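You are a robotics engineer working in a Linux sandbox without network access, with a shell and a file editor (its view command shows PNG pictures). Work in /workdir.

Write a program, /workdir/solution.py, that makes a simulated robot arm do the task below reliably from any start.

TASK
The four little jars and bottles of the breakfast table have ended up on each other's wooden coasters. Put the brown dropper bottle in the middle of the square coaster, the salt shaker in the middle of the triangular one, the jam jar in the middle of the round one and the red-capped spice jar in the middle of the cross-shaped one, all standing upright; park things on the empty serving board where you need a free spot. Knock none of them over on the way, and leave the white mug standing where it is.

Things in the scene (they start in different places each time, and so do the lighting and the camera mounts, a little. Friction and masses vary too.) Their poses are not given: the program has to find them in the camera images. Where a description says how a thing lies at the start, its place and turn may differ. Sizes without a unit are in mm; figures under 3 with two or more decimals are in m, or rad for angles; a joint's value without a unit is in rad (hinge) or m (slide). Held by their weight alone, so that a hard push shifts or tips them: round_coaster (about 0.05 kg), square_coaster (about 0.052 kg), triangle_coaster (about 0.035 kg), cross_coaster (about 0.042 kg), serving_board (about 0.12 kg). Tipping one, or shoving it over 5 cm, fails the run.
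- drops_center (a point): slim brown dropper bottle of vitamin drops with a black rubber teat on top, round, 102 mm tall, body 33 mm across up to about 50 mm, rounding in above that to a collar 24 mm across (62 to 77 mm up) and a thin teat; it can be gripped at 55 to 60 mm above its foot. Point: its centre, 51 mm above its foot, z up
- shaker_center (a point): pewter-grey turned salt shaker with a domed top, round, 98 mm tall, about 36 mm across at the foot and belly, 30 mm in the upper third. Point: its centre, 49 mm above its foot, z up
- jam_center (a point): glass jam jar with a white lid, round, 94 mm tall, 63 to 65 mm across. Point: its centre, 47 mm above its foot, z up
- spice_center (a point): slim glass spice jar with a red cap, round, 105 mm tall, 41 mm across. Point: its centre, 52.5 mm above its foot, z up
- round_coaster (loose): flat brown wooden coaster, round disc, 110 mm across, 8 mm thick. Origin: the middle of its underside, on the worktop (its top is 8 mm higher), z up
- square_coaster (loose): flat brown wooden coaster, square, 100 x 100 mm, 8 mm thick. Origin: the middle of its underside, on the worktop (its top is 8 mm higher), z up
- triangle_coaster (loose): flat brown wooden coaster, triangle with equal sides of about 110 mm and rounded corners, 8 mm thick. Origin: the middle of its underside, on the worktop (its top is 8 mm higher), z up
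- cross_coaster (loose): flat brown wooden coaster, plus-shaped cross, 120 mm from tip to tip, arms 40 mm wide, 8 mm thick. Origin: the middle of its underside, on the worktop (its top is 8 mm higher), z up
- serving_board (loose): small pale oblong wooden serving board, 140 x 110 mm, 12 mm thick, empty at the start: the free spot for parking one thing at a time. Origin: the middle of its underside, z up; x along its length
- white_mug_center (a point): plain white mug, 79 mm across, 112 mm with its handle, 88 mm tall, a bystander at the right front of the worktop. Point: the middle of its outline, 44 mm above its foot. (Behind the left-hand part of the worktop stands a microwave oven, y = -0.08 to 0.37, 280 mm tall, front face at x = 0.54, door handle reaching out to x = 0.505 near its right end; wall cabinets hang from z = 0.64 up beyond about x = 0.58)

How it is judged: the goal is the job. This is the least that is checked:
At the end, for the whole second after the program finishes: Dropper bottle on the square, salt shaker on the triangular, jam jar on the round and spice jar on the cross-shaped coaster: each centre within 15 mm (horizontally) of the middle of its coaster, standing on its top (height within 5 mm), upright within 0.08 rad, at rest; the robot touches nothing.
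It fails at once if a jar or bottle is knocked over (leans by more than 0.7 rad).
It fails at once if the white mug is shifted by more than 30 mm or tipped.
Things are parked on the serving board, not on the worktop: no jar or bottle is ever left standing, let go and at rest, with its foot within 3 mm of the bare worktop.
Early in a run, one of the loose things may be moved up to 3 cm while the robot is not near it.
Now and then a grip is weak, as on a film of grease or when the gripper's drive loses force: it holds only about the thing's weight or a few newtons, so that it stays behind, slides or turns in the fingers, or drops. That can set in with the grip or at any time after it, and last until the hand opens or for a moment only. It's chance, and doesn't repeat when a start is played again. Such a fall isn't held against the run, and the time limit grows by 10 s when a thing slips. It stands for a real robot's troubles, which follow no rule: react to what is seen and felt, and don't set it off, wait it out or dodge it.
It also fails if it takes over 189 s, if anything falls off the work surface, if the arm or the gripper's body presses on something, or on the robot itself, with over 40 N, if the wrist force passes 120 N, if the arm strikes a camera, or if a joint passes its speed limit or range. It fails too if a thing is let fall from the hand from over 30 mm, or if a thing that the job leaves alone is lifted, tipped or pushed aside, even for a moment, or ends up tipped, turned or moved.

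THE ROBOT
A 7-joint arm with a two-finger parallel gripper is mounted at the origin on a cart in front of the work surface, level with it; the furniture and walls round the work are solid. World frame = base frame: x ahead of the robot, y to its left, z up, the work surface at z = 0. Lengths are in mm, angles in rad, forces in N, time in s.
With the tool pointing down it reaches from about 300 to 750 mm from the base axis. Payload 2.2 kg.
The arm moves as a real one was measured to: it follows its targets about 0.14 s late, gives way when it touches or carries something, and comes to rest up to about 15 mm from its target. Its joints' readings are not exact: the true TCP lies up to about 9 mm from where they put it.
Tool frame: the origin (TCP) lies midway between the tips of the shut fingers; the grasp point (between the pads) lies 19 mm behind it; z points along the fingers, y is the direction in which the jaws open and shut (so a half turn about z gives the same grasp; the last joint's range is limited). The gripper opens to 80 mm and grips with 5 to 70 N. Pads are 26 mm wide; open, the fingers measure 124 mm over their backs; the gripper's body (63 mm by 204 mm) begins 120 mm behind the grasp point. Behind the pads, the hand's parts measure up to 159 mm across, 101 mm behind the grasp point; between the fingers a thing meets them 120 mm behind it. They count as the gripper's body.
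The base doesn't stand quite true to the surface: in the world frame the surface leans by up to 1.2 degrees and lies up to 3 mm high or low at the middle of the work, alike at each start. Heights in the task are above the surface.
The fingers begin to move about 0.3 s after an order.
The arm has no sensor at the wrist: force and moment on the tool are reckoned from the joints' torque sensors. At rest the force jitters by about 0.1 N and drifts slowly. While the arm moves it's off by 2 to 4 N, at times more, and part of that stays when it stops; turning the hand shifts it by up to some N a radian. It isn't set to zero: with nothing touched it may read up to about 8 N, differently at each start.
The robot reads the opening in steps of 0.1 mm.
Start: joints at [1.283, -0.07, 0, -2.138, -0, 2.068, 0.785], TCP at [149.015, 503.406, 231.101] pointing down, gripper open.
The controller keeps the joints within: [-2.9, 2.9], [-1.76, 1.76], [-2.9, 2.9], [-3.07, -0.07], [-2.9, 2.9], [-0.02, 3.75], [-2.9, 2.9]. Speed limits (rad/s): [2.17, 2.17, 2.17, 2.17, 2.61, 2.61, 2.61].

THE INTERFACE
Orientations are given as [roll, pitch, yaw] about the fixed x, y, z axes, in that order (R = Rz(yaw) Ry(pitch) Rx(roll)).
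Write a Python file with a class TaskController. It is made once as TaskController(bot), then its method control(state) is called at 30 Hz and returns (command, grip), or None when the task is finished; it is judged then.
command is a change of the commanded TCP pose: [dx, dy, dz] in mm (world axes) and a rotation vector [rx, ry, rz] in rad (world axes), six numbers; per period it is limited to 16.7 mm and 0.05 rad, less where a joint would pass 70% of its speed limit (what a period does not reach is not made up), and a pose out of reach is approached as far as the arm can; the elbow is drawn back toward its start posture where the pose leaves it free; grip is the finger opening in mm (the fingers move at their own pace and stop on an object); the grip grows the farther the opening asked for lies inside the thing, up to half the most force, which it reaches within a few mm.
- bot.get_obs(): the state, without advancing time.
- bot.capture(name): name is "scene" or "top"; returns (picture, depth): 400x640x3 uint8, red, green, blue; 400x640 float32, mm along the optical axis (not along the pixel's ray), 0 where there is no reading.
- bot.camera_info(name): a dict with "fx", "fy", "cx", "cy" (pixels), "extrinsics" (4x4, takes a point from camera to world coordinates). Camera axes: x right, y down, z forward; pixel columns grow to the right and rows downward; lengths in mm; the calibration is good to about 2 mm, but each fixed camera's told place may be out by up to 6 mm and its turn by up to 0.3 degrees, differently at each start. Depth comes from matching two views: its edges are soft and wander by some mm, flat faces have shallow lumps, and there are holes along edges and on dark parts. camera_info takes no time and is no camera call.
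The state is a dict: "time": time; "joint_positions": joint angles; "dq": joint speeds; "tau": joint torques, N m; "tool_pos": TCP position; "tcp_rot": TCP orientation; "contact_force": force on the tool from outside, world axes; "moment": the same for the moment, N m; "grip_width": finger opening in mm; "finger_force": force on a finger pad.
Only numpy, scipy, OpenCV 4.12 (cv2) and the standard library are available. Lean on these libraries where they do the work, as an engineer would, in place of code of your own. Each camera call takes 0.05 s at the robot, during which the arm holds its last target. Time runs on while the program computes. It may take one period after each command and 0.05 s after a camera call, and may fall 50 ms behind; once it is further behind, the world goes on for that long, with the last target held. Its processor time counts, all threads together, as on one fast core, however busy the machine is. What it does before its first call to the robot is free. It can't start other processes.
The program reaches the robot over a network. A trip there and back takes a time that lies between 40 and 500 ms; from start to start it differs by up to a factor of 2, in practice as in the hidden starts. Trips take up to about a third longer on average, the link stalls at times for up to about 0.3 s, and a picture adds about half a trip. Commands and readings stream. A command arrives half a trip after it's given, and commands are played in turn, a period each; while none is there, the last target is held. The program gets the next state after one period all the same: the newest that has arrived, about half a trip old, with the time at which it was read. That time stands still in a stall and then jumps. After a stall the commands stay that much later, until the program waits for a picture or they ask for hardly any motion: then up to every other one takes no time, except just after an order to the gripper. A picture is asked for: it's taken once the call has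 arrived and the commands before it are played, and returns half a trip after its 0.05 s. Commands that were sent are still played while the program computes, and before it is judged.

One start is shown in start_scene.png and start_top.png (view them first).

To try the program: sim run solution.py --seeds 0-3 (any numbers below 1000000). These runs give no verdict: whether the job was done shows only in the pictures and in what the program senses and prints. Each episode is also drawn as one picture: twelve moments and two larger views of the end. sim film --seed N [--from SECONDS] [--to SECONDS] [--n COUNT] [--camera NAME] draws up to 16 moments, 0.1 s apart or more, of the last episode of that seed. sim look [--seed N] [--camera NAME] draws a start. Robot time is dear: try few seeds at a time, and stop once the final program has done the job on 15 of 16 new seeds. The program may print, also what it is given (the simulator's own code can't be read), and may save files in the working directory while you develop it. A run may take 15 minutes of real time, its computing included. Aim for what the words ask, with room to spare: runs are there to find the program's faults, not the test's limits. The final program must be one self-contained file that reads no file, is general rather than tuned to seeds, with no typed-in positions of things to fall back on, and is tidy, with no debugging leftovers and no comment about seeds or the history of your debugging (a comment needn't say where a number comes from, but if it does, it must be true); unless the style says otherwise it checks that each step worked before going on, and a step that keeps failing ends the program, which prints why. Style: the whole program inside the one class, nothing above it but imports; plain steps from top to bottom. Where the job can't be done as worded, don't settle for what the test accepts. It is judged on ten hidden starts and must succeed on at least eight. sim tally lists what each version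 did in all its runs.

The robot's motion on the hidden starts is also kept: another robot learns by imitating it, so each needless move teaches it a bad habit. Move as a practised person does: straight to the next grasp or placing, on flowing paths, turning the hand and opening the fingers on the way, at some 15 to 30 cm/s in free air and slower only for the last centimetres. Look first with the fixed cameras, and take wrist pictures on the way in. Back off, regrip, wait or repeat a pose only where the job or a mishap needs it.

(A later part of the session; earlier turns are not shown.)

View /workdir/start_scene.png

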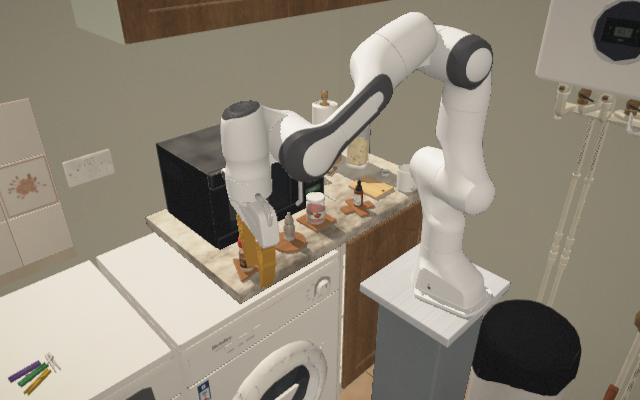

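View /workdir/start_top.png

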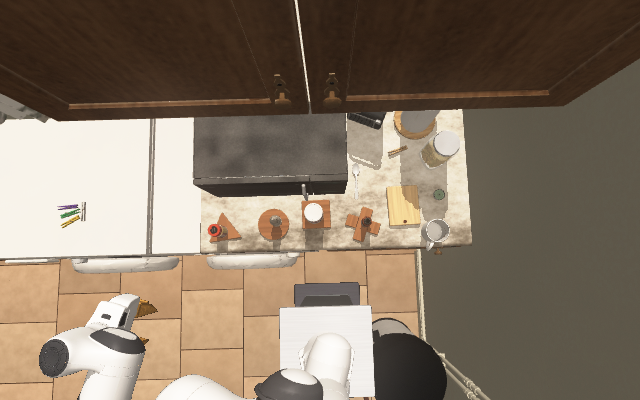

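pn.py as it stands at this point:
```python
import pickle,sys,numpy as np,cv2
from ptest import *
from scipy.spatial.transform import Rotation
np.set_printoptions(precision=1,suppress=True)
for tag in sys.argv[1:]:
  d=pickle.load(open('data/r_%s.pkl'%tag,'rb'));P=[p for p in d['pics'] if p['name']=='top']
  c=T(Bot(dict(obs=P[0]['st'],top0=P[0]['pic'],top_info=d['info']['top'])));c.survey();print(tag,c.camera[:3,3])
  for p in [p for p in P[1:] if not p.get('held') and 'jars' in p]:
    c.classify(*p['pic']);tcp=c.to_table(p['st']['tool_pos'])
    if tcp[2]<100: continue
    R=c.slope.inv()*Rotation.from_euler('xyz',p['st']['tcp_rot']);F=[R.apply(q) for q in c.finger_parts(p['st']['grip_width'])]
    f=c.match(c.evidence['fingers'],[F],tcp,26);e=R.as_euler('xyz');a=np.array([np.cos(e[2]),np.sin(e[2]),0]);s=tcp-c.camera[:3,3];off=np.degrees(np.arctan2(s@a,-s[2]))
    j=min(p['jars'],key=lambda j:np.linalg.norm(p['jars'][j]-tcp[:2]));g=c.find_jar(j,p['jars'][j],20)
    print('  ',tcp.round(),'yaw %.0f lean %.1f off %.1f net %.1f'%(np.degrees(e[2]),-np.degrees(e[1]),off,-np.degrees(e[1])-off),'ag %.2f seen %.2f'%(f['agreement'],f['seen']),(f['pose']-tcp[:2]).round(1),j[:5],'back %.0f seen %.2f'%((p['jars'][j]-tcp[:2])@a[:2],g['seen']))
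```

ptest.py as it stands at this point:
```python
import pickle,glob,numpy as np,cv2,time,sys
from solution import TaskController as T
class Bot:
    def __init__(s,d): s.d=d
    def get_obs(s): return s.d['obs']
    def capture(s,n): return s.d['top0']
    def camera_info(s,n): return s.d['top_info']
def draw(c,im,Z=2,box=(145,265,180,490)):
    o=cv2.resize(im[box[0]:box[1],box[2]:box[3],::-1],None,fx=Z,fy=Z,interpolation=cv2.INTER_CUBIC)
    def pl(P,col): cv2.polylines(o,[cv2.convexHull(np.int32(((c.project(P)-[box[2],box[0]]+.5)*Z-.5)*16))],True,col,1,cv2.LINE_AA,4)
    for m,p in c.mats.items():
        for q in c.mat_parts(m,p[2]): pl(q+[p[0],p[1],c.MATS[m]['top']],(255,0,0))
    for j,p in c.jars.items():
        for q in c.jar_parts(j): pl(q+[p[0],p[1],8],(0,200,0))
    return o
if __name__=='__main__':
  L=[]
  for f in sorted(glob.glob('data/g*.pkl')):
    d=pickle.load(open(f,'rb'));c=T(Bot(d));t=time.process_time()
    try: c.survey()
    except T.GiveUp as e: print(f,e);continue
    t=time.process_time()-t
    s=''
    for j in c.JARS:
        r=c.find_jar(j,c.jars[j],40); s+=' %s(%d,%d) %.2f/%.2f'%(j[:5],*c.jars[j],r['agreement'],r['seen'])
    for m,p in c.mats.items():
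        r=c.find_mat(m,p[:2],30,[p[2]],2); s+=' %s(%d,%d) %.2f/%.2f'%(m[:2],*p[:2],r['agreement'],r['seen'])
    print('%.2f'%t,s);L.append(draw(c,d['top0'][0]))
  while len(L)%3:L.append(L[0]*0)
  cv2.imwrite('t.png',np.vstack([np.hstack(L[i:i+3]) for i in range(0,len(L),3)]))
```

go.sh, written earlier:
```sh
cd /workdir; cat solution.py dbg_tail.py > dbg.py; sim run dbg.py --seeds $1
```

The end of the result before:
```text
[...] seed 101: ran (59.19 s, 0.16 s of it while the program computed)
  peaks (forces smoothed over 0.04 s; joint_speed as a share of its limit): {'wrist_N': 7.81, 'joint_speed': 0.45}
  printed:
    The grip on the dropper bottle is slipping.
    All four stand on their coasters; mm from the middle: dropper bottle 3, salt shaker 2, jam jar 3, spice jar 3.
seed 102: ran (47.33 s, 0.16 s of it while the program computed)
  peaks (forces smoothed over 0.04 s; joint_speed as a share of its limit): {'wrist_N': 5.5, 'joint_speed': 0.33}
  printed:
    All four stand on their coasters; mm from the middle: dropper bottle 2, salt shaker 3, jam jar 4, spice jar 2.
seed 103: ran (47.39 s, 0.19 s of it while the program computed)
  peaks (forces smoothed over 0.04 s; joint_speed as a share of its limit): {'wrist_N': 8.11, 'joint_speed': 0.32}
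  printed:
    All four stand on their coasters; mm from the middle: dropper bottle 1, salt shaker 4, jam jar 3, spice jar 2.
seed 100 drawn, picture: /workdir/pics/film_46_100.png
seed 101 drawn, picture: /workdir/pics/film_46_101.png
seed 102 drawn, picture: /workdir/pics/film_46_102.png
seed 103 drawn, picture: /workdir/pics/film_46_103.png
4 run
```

```bash
cd /workdir && cat > ends.py <<'E'
import sys,glob,cv2,numpy as np,os
L=[]
for s in sys.argv[1:]:
    im=cv2.imread(max(glob.glob('pics/film_*_%s.png'%s),key=os.path.getmtime))
    a=cv2.resize(im[800:980,130:470],None,fx=1.5,fy=1.5,interpolation=cv2.INTER_CUBIC);b=cv2.resize(im[835:1015,740:1060],None,fx=1.5,fy=1.5,interpolation=cv2.INTER_CUBIC)
    o=np.hstack([a,b]);cv2.putText(o,s,(5,25),0,.8,(0,255,255),2);L.append(o)
cv2.imwrite('t.png',np.vstack([np.hstack(L[i:i+2]) for i in range(0,len(L),2)]))
E
python3 ends.py 100 101 102 103
```

View /workdir/t.png

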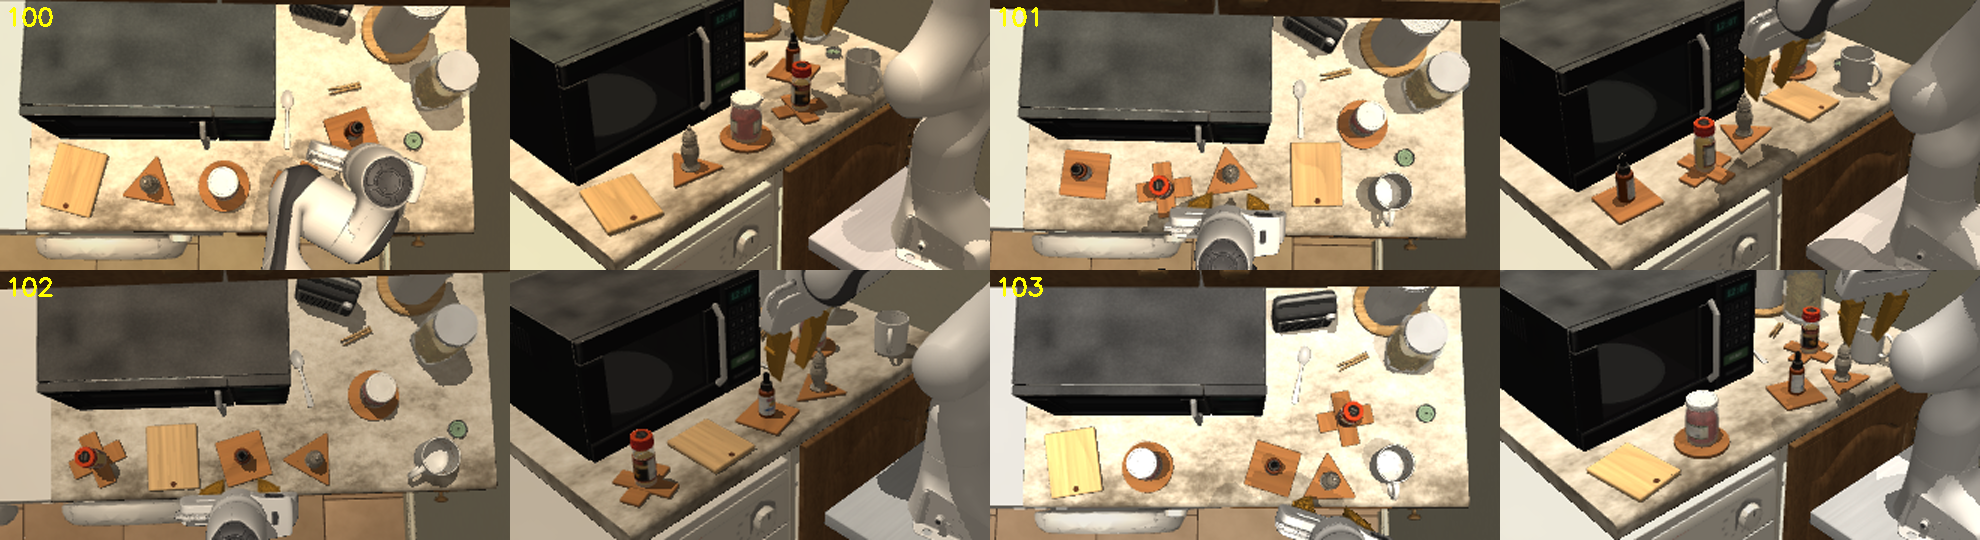

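```bash
cd /workdir && sim run solution.py --seeds 104-107 && python3 ends.py 104 105 106 107
```

View /workdir/t.png

```text
seed 104: ran (49.74 s, 0.18 s of it while the program computed)
  peaks (forces smoothed over 0.04 s; joint_speed as a share of its limit): {'wrist_N': 6.89, 'joint_speed': 0.43}
  printed:
    All four stand on their coasters; mm from the middle: dropper bottle 2, salt shaker 3, jam jar 2, spice jar 3.
seed 105: ran (57.87 s, 0.15 s of it while the program computed)
  peaks (forces smoothed over 0.04 s; joint_speed as a share of its limit): {'wrist_N': 6.89, 'joint_speed': 0.41}
  printed:
    The grip on the spice jar is slipping.
    Looking for the dropper bottle.
    All four stand on their coasters; mm from the middle: dropper bottle 3, salt shaker 1, jam jar 3, spice jar 2.
seed 106: ran (53.89 s, 0.16 s of it while the program computed)
  peaks (forces smoothed over 0.04 s; joint_speed as a share of its limit): {'wrist_N': 8.73, 'joint_speed': 0.4}
  printed:
    The grip on the dropper bottle is slipping.
    All four stand on their coasters; mm from the middle: dropper bottle 3, salt shaker 2, jam jar 2, spice jar 2.
seed 107: ran (55.81 s, 0.18 s of it while the program computed)
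  peaks (forces smoothed over 0.04 s; joint_speed as a share of its limit): {'wrist_N': 6.75, 'joint_speed': 0.42}
  printed:
    All four stand on their coasters; mm from the middle: dropper bottle 3, salt shaker 3, jam jar 3, spice jar 2.
seed 104 drawn, picture: /workdir/pics/film_50_104.png
seed 105 drawn, picture: /workdir/pics/film_50_105.png
seed 106 drawn, picture: /workdir/pics/film_50_106.png
seed 107 drawn, picture: /workdir/pics/film_50_107.png
4 run
```

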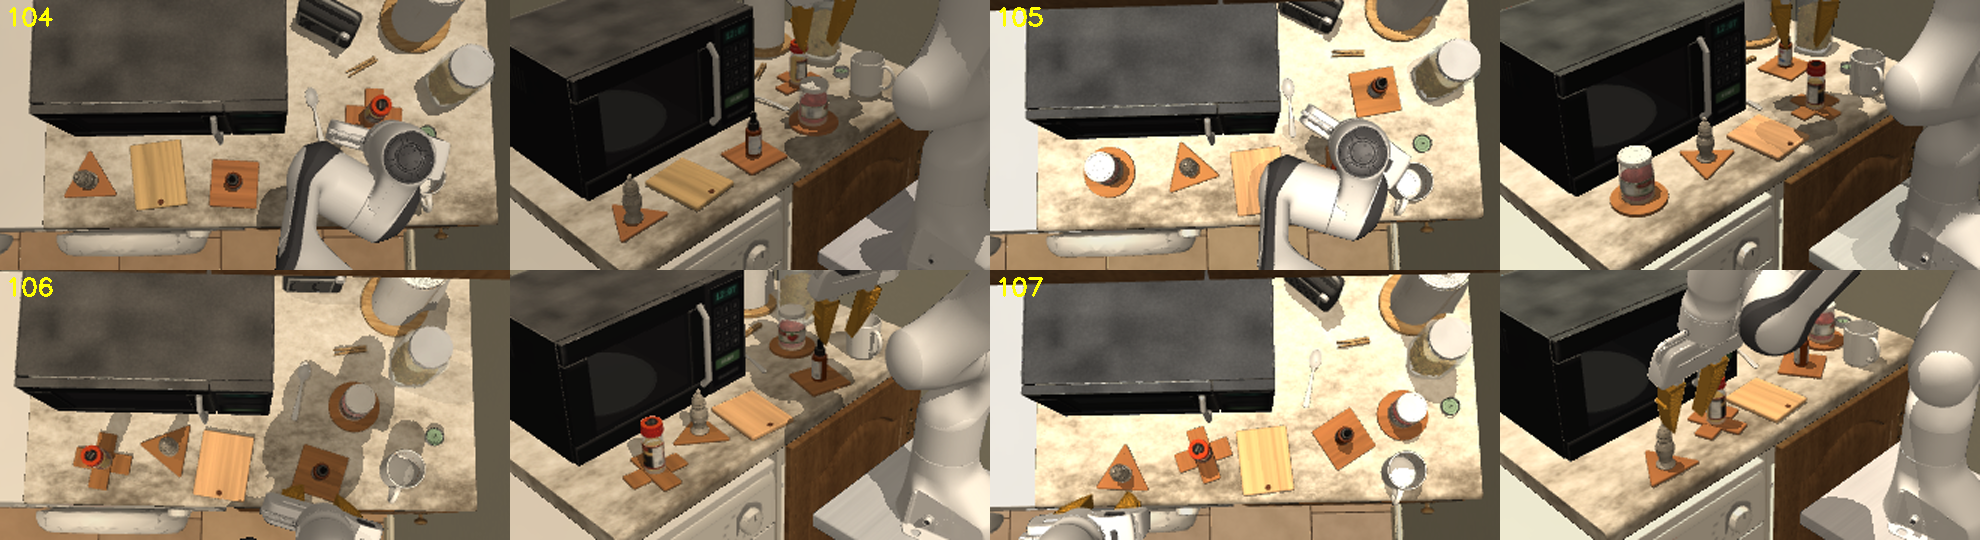

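```bash
cd /workdir && sim run solution.py --seeds 108-111 && python3 ends.py 108 109 110 111
```

View /workdir/t.png

```text
seed 108: ran (52.63 s, 0.16 s of it while the program computed)
  peaks (forces smoothed over 0.04 s; joint_speed as a share of its limit): {'wrist_N': 7.17, 'joint_speed': 0.46}
  printed:
    The grip on the dropper bottle is slipping.
    All four stand on their coasters; mm from the middle: dropper bottle 4, salt shaker 7, jam jar 1, spice jar 4.
seed 109: ran (56.94 s, 0.17 s of it while the program computed)
  peaks (forces smoothed over 0.04 s; joint_speed as a share of its limit): {'wrist_N': 7.76, 'joint_speed': 0.35}
  printed:
    The grip on the spice jar is slipping.
    The grip on the dropper bottle is slipping.
    All four stand on their coasters; mm from the middle: dropper bottle 1, salt shaker 3, jam jar 1, spice jar 3.
seed 110: ran (51.93 s, 0.18 s of it while the program computed)
  peaks (forces smoothed over 0.04 s; joint_speed as a share of its limit): {'wrist_N': 13.18, 'joint_speed': 0.44}
  printed:
    The grip on the dropper bottle is slipping.
    All four stand on their coasters; mm from the middle: dropper bottle 4, salt shaker 3, jam jar 2, spice jar 1.
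seed 111: ran (51.84 s, 0.16 s of it while the program computed)
  peaks (forces smoothed over 0.04 s; joint_speed as a share of its limit): {'wrist_N': 7.07, 'joint_speed': 0.34}
  printed:
    All four stand on their coasters; mm from the middle: dropper bottle 4, salt shaker 1, jam jar 2, spice jar 2.
seed 108 drawn, picture: /workdir/pics/film_54_108.png
seed 109 drawn, picture: /workdir/pics/film_54_109.png
seed 110 drawn, picture: /workdir/pics/film_54_110.png
seed 111 drawn, picture: /workdir/pics/film_54_111.png
4 run
```

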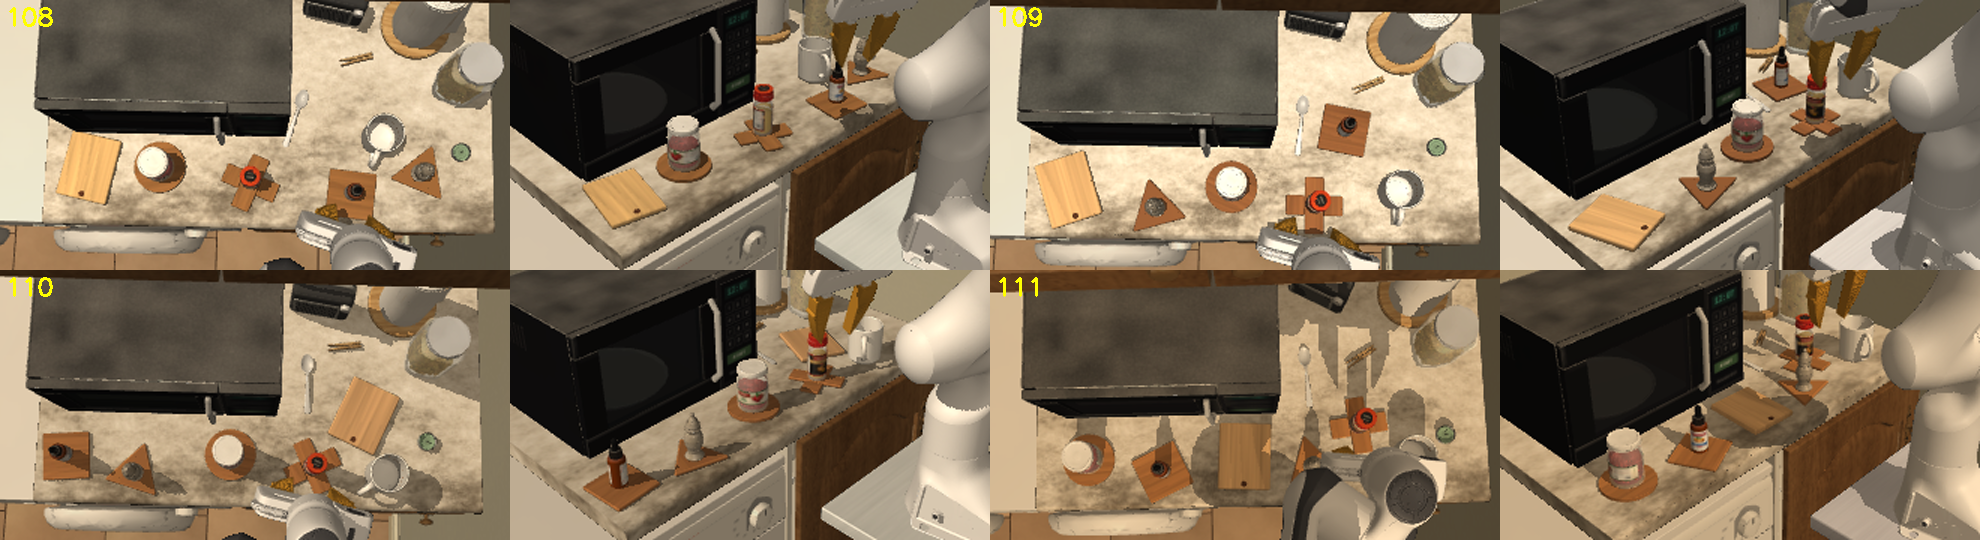

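```bash
cd /workdir && sim run solution.py --seeds 112-115 && python3 ends.py 112 113 114 115
```

View /workdir/t.png

```text
seed 112: ran (47.67 s, 0.15 s of it while the program computed)
  peaks (forces smoothed over 0.04 s; joint_speed as a share of its limit): {'wrist_N': 8.21, 'joint_speed': 0.33}
  printed:
    All four stand on their coasters; mm from the middle: dropper bottle 3, salt shaker 2, jam jar 2, spice jar 1.
seed 113: ran (48.52 s, 0.13 s of it while the program computed)
  peaks (forces smoothed over 0.04 s; joint_speed as a share of its limit): {'wrist_N': 7.37, 'joint_speed': 0.45}
  printed:
    All four stand on their coasters; mm from the middle: dropper bottle 2, salt shaker 4, jam jar 2, spice jar 3.
seed 114: ran (57.3 s, 0.16 s of it while the program computed)
  peaks (forces smoothed over 0.04 s; joint_speed as a share of its limit): {'wrist_N': 7.24, 'joint_speed': 0.37}
  printed:
    All four stand on their coasters; mm from the middle: dropper bottle 3, salt shaker 2, jam jar 4, spice jar 2.
seed 115: ran (62.23 s, 0.18 s of it while the program computed)
  peaks (forces smoothed over 0.04 s; joint_speed as a share of its limit): {'wrist_N': 9.23, 'joint_speed': 0.46}
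  printed:
    The grip on the spice jar is slipping.
    Looking for the dropper bottle.
    Giving up: there is no room for the hand around the dropper bottle.
seed 112 drawn, picture: /workdir/pics/film_58_112.png
seed 113 drawn, picture: /workdir/pics/film_58_113.png
seed 114 drawn, picture: /workdir/pics/film_58_114.png
seed 115 drawn, picture: /workdir/pics/film_58_115.png
4 run
```

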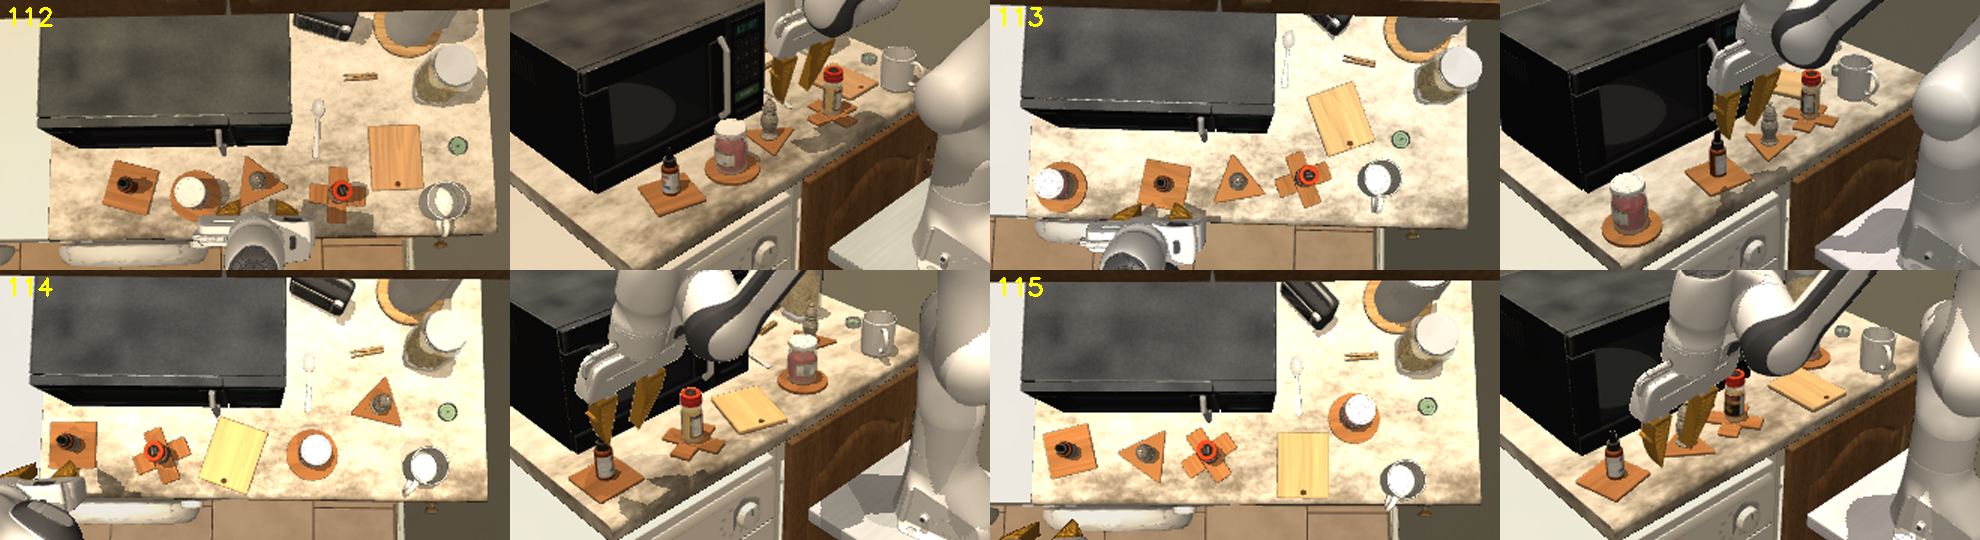

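```bash
cd /workdir && cp solution.py v6.py && bash go.sh 115
```

```text
seed 115: ran (57.05 s, 0.3 s of it while the program computed)
  peaks (forces smoothed over 0.04 s; joint_speed as a share of its limit): {'wrist_N': 9.38, 'joint_speed': 0.46}
  printed:
    tag 35671
    0.0 MOVE spice jar [442. 187.] board [ 424. -147.    0.]
    3.5   look {} 
    3.5   hand None at [412. 185. 141.] miss [0.9 3.2 1.6]
    5.7   closed True 38.3 35.0 err [ 1.  -0.6  0.1]
    9.2   look {} {'spice jar': 'hidden'}
    9.5   opened err [ 2.3 -0.5  1.3]
    9.5 MOVE salt shaker [438.  38.] triangle [447. 185.  84.]
    11.8   look {'spice jar': [1.6, 3.2]} 
    11.8   hand None at [406.  38. 141.] miss [ 2.6 -6.5  2.9]
    14.2   closed True 31.2 35.0 err [ 1.3 -0.4 -0.1]
    16.5   look {} {'salt shaker': 'hidden'}
    16.8   opened err [ 1.9 -2.   2.3]
    16.8 MOVE spice jar [ 425. -145.] cross [447.  54.  34.]
    19.7   look {} 
    19.7   hand (-5.2+3.2j) at [ 391. -136.  141.] miss [4.1 5.7 2.6]
    22.0   closed True 38.3 35.0 err [0.6 0.2 0.1]
    24.5   look {} {'spice jar': 'hidden'}
    24.7   opened err [ 1.1 -0.7  2.3]
    24.7 MOVE dropper bottle [ 535. -274.] board [ 425. -146.    0.]
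    27.5   look {} 
    27.5   hand None at [ 457. -251.  141.] miss [ 1.1  3.1 -1.3]
    30.3   closed True 29.4 35.0 err [1.8 0.  0.2]
    32.6   look {} {'dropper bottle': 'hidden'}
    32.9   opened err [ 0.5 -1.   2.2]
    32.9 MOVE jam jar [458. 348.] round [ 526. -257.    0.]
    36.4   look {} 
    36.4   hand None at [428. 346. 141.] miss [ 2.1 -1.2 -1.3]
    38.5   closed True 61.4 35.0 err [ 0.8  2.4 -2. ]
    42.8   touch [-3.9  2.   0.4]
    43.1   look {'square': [-1.8, -1.8, 4.0]} {'jam jar': 'hidden'}
    43.3   opened err [1.7 0.4 0.2]
    43.3 MOVE dropper bottle [ 426. -146.] square [457. 352.  14.]
    45.7   look {'jam jar': [7.2, 0.4]} 
    45.7   hand (-4.7+3.8j) at [ 396. -140.  141.] miss [ 6.5 -0.7 -5. ]
    48.0   closed True 29.3 35.0 err [ 0.  -0.3  2.3]
    52.1   look {} {'dropper bottle': 'hidden'}
    52.4   opened err [ 1.5 -0.7  3.3]
    54.3   look {} {'dropper bottle': 'hidden'}
    54.3   hand None at [396. 348. 141.] miss [ 6.3  0.8 -4.2]
    Looking for the dropper bottle.
    55.6   look {} {'dropper bottle': 'hidden'}
    55.6   hand (-6.9+0.1j) at [345. 342. 141.] miss [ 6.5 -1.9  0. ]
    55.6 MOVE dropper bottle [545. 200.] square [457. 352.  14.]
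    55.6 MOVE dropper bottle [545. 200.] square [457. 352.  14.]
    Giving up: there is no room for the hand around the dropper bottle.
    55.6 END {'dropper bottle': [88.4, -151.9], 'salt shaker': [1.1, -1.7], 'jam jar': [6.1, 0.4], 'spice jar': [0.9, -1.4]}
seed 115 drawn, picture: /workdir/pics/film_59_115.png
1 run
```

```bash
cd /workdir && python3 pn.py 35671 | cut -c1-130; python3 - <<'E'
import pickle,numpy as np,cv2
from ptest import Bot,T
d=pickle.load(open('data/r_35671.pkl','rb'));P=d['pics']
c=T(Bot(dict(obs=P[0]['st'],top0=P[0]['pic'],top_info=d['info']['top'])));c.survey();L=[]
for p in (P[1],P[3],P[9],P[-2],P[-1]):
    c.classify(*p['pic']);s=np.s_[160:260,170:350];z=lambda a:cv2.resize(a,None,fx=2,fy=2,interpolation=cv2.INTER_NEAREST);g=lambda a:z(np.dstack([np.uint8(np.clip(a[s],0,255))]*3))
    L.append(np.vstack([z(p['pic'][0][s][...,::-1]),g((c.evidence['fingers']+1)*127),g((c.evidence['dropper bottle']+1)*127),g(c.height*1.5),g(c.clutter*255.)]))
cv2.imwrite('t.png',np.hstack(L))
E
```

View /workdir/t.png

```text
35671 [ 345.3  -35.7 1381.8]
   [413. 189. 143.] yaw 2 lean 18.8 off 3.5 net 15.3 ag -0.99 seen 0.06 [-26.2 -14.2] spice back 29 seen 0.53
   [409.  31. 144.] yaw 1 lean 18.0 off 3.0 net 15.0 ag 0.45 seen 0.37 [-8.4  0.5] salt  back 29 seen 0.94
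   [ 400. -133.  144.] yaw -12 lean 18.4 off 3.4 net 14.9 ag 0.96 seen 0.49 [-5.2  3.2] spice back 26 seen 0.89
   [ 464. -251.  140.] yaw -16 lean 13.5 off 8.0 net 5.5 ag 0.93 seen 0.05 [-4.6  3.4] dropp back 75 seen 0.73
   [436. 342. 140.] yaw 4 lean 20.7 off 5.4 net 15.3 ag -0.40 seen 0.13 [-26.1  24.7] jam j back 23 seen 0.82
   [ 408. -144.  136.] yaw -11 lean 17.8 off 3.7 net 14.1 ag 0.97 seen 0.47 [-4.7  3.8] dropp back 18 seen 0.78
   [408. 346. 137.] yaw 4 lean 18.4 off 4.1 net 14.3 ag 0.38 seen 0.20 [-18.2  21.9] dropp back 50 seen 0.41
   [358. 340. 141.] yaw 5 lean 16.9 off 2.0 net 15.0 ag 0.95 seen 0.49 [-6.9  0.1] dropp back 100 seen 0.44
```

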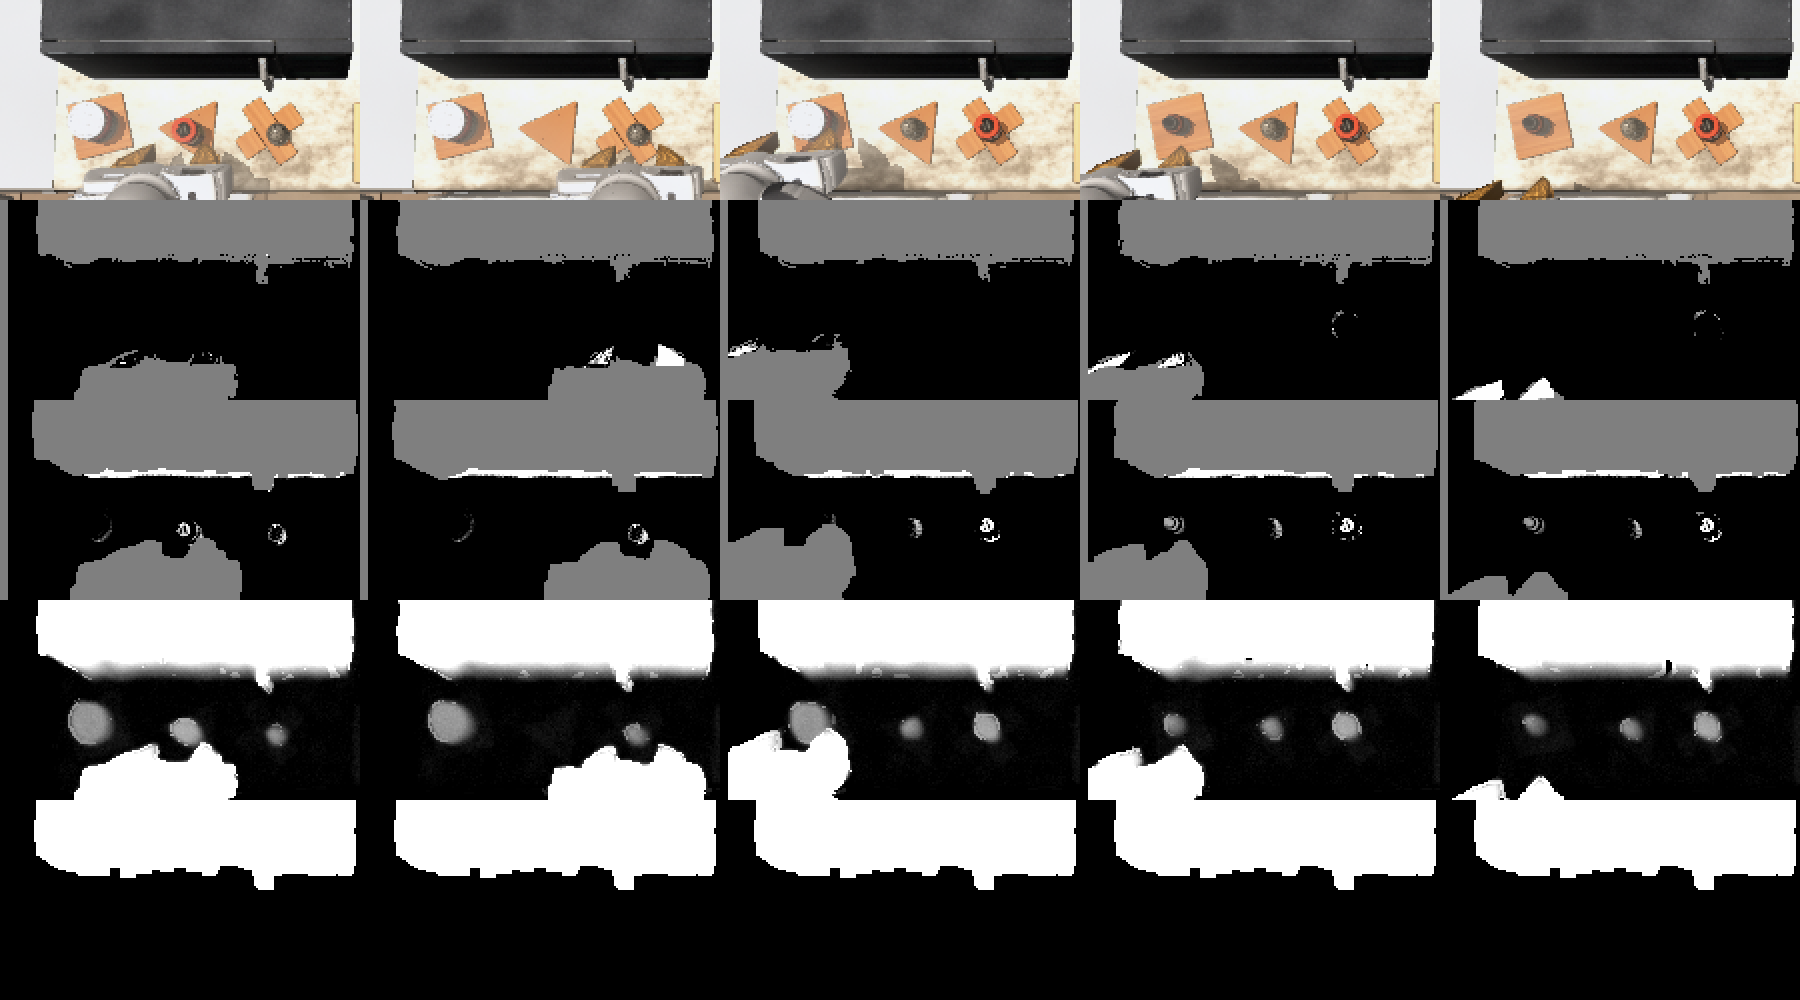

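```bash
cd /workdir && md5sum solution.py v6.py; sim tally; sim look --seed 100 --camera top; grep -n -i -E "seed|debug|pickle|open\(" solution.py; wc -l solution.py
```

```text
4a051c7c6737dc364e67196e427b30d9  solution.py
4a051c7c6737dc364e67196e427b30d9  v6.py
versions 1-1: 6 runs
version 2, ex1.py: 2 runs, on seeds 0-1; peak wrist force 1 N, highest fall 0 mm, largest shift of a thing to be left alone 0 mm
version 3, grab.py: 14 runs, on seeds 6-19; peak wrist force 0 N, highest fall 0 mm, largest shift of a thing to be left alone 0 mm
version 4, dbg.py: 1 runs, on seeds 0; peak wrist force 45 N, highest fall 0 mm, largest shift of a thing to be left alone 0 mm
version 5, dbg.py: 2 runs, on seeds 0-1; peak wrist force 10 N, highest fall 0 mm, largest shift of a thing to be left alone 0 mm
version 6, dbg.py: 4 runs, on seeds 1-4; peak wrist force 9 N, highest fall 2 mm, largest shift of a thing to be left alone 0 mm
version 7, dbg.py: 4 runs, on seeds 4-7; peak wrist force 1 N, highest fall 0 mm, largest shift of a thing to be left alone 0 mm
version 8, dbg.py: 4 runs, on seeds 4-7; peak wrist force 7 N, highest fall 2 mm, largest shift of a thing to be left alone 0 mm
version 9, dbg.py: 1 runs, on seeds 20; peak wrist force 9 N, highest fall 0 mm, largest shift of a thing to be left alone 0 mm
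version 10, dbg.py: 3 runs, on seeds 21-23; peak wrist force 10 N, highest fall 0 mm, largest shift of a thing to be left alone 0 mm
version 11, inj.py: 1 runs, on seeds 24; peak wrist force 6 N, highest fall 0 mm, largest shift of a thing to be left alone 0 mm
version 12, solution.py as it stands: 16 runs, on seeds 100-115; peak wrist force 13 N, highest fall 0 mm, largest shift of a thing to be left alone 0 mm
version 13, dbg.py: 1 runs, on seeds 115; peak wrist force 9 N, highest fall 0 mm, largest shift of a thing to be left alone 0 mm
picture: /workdir/pics/look_1.png
828 solution.py
```

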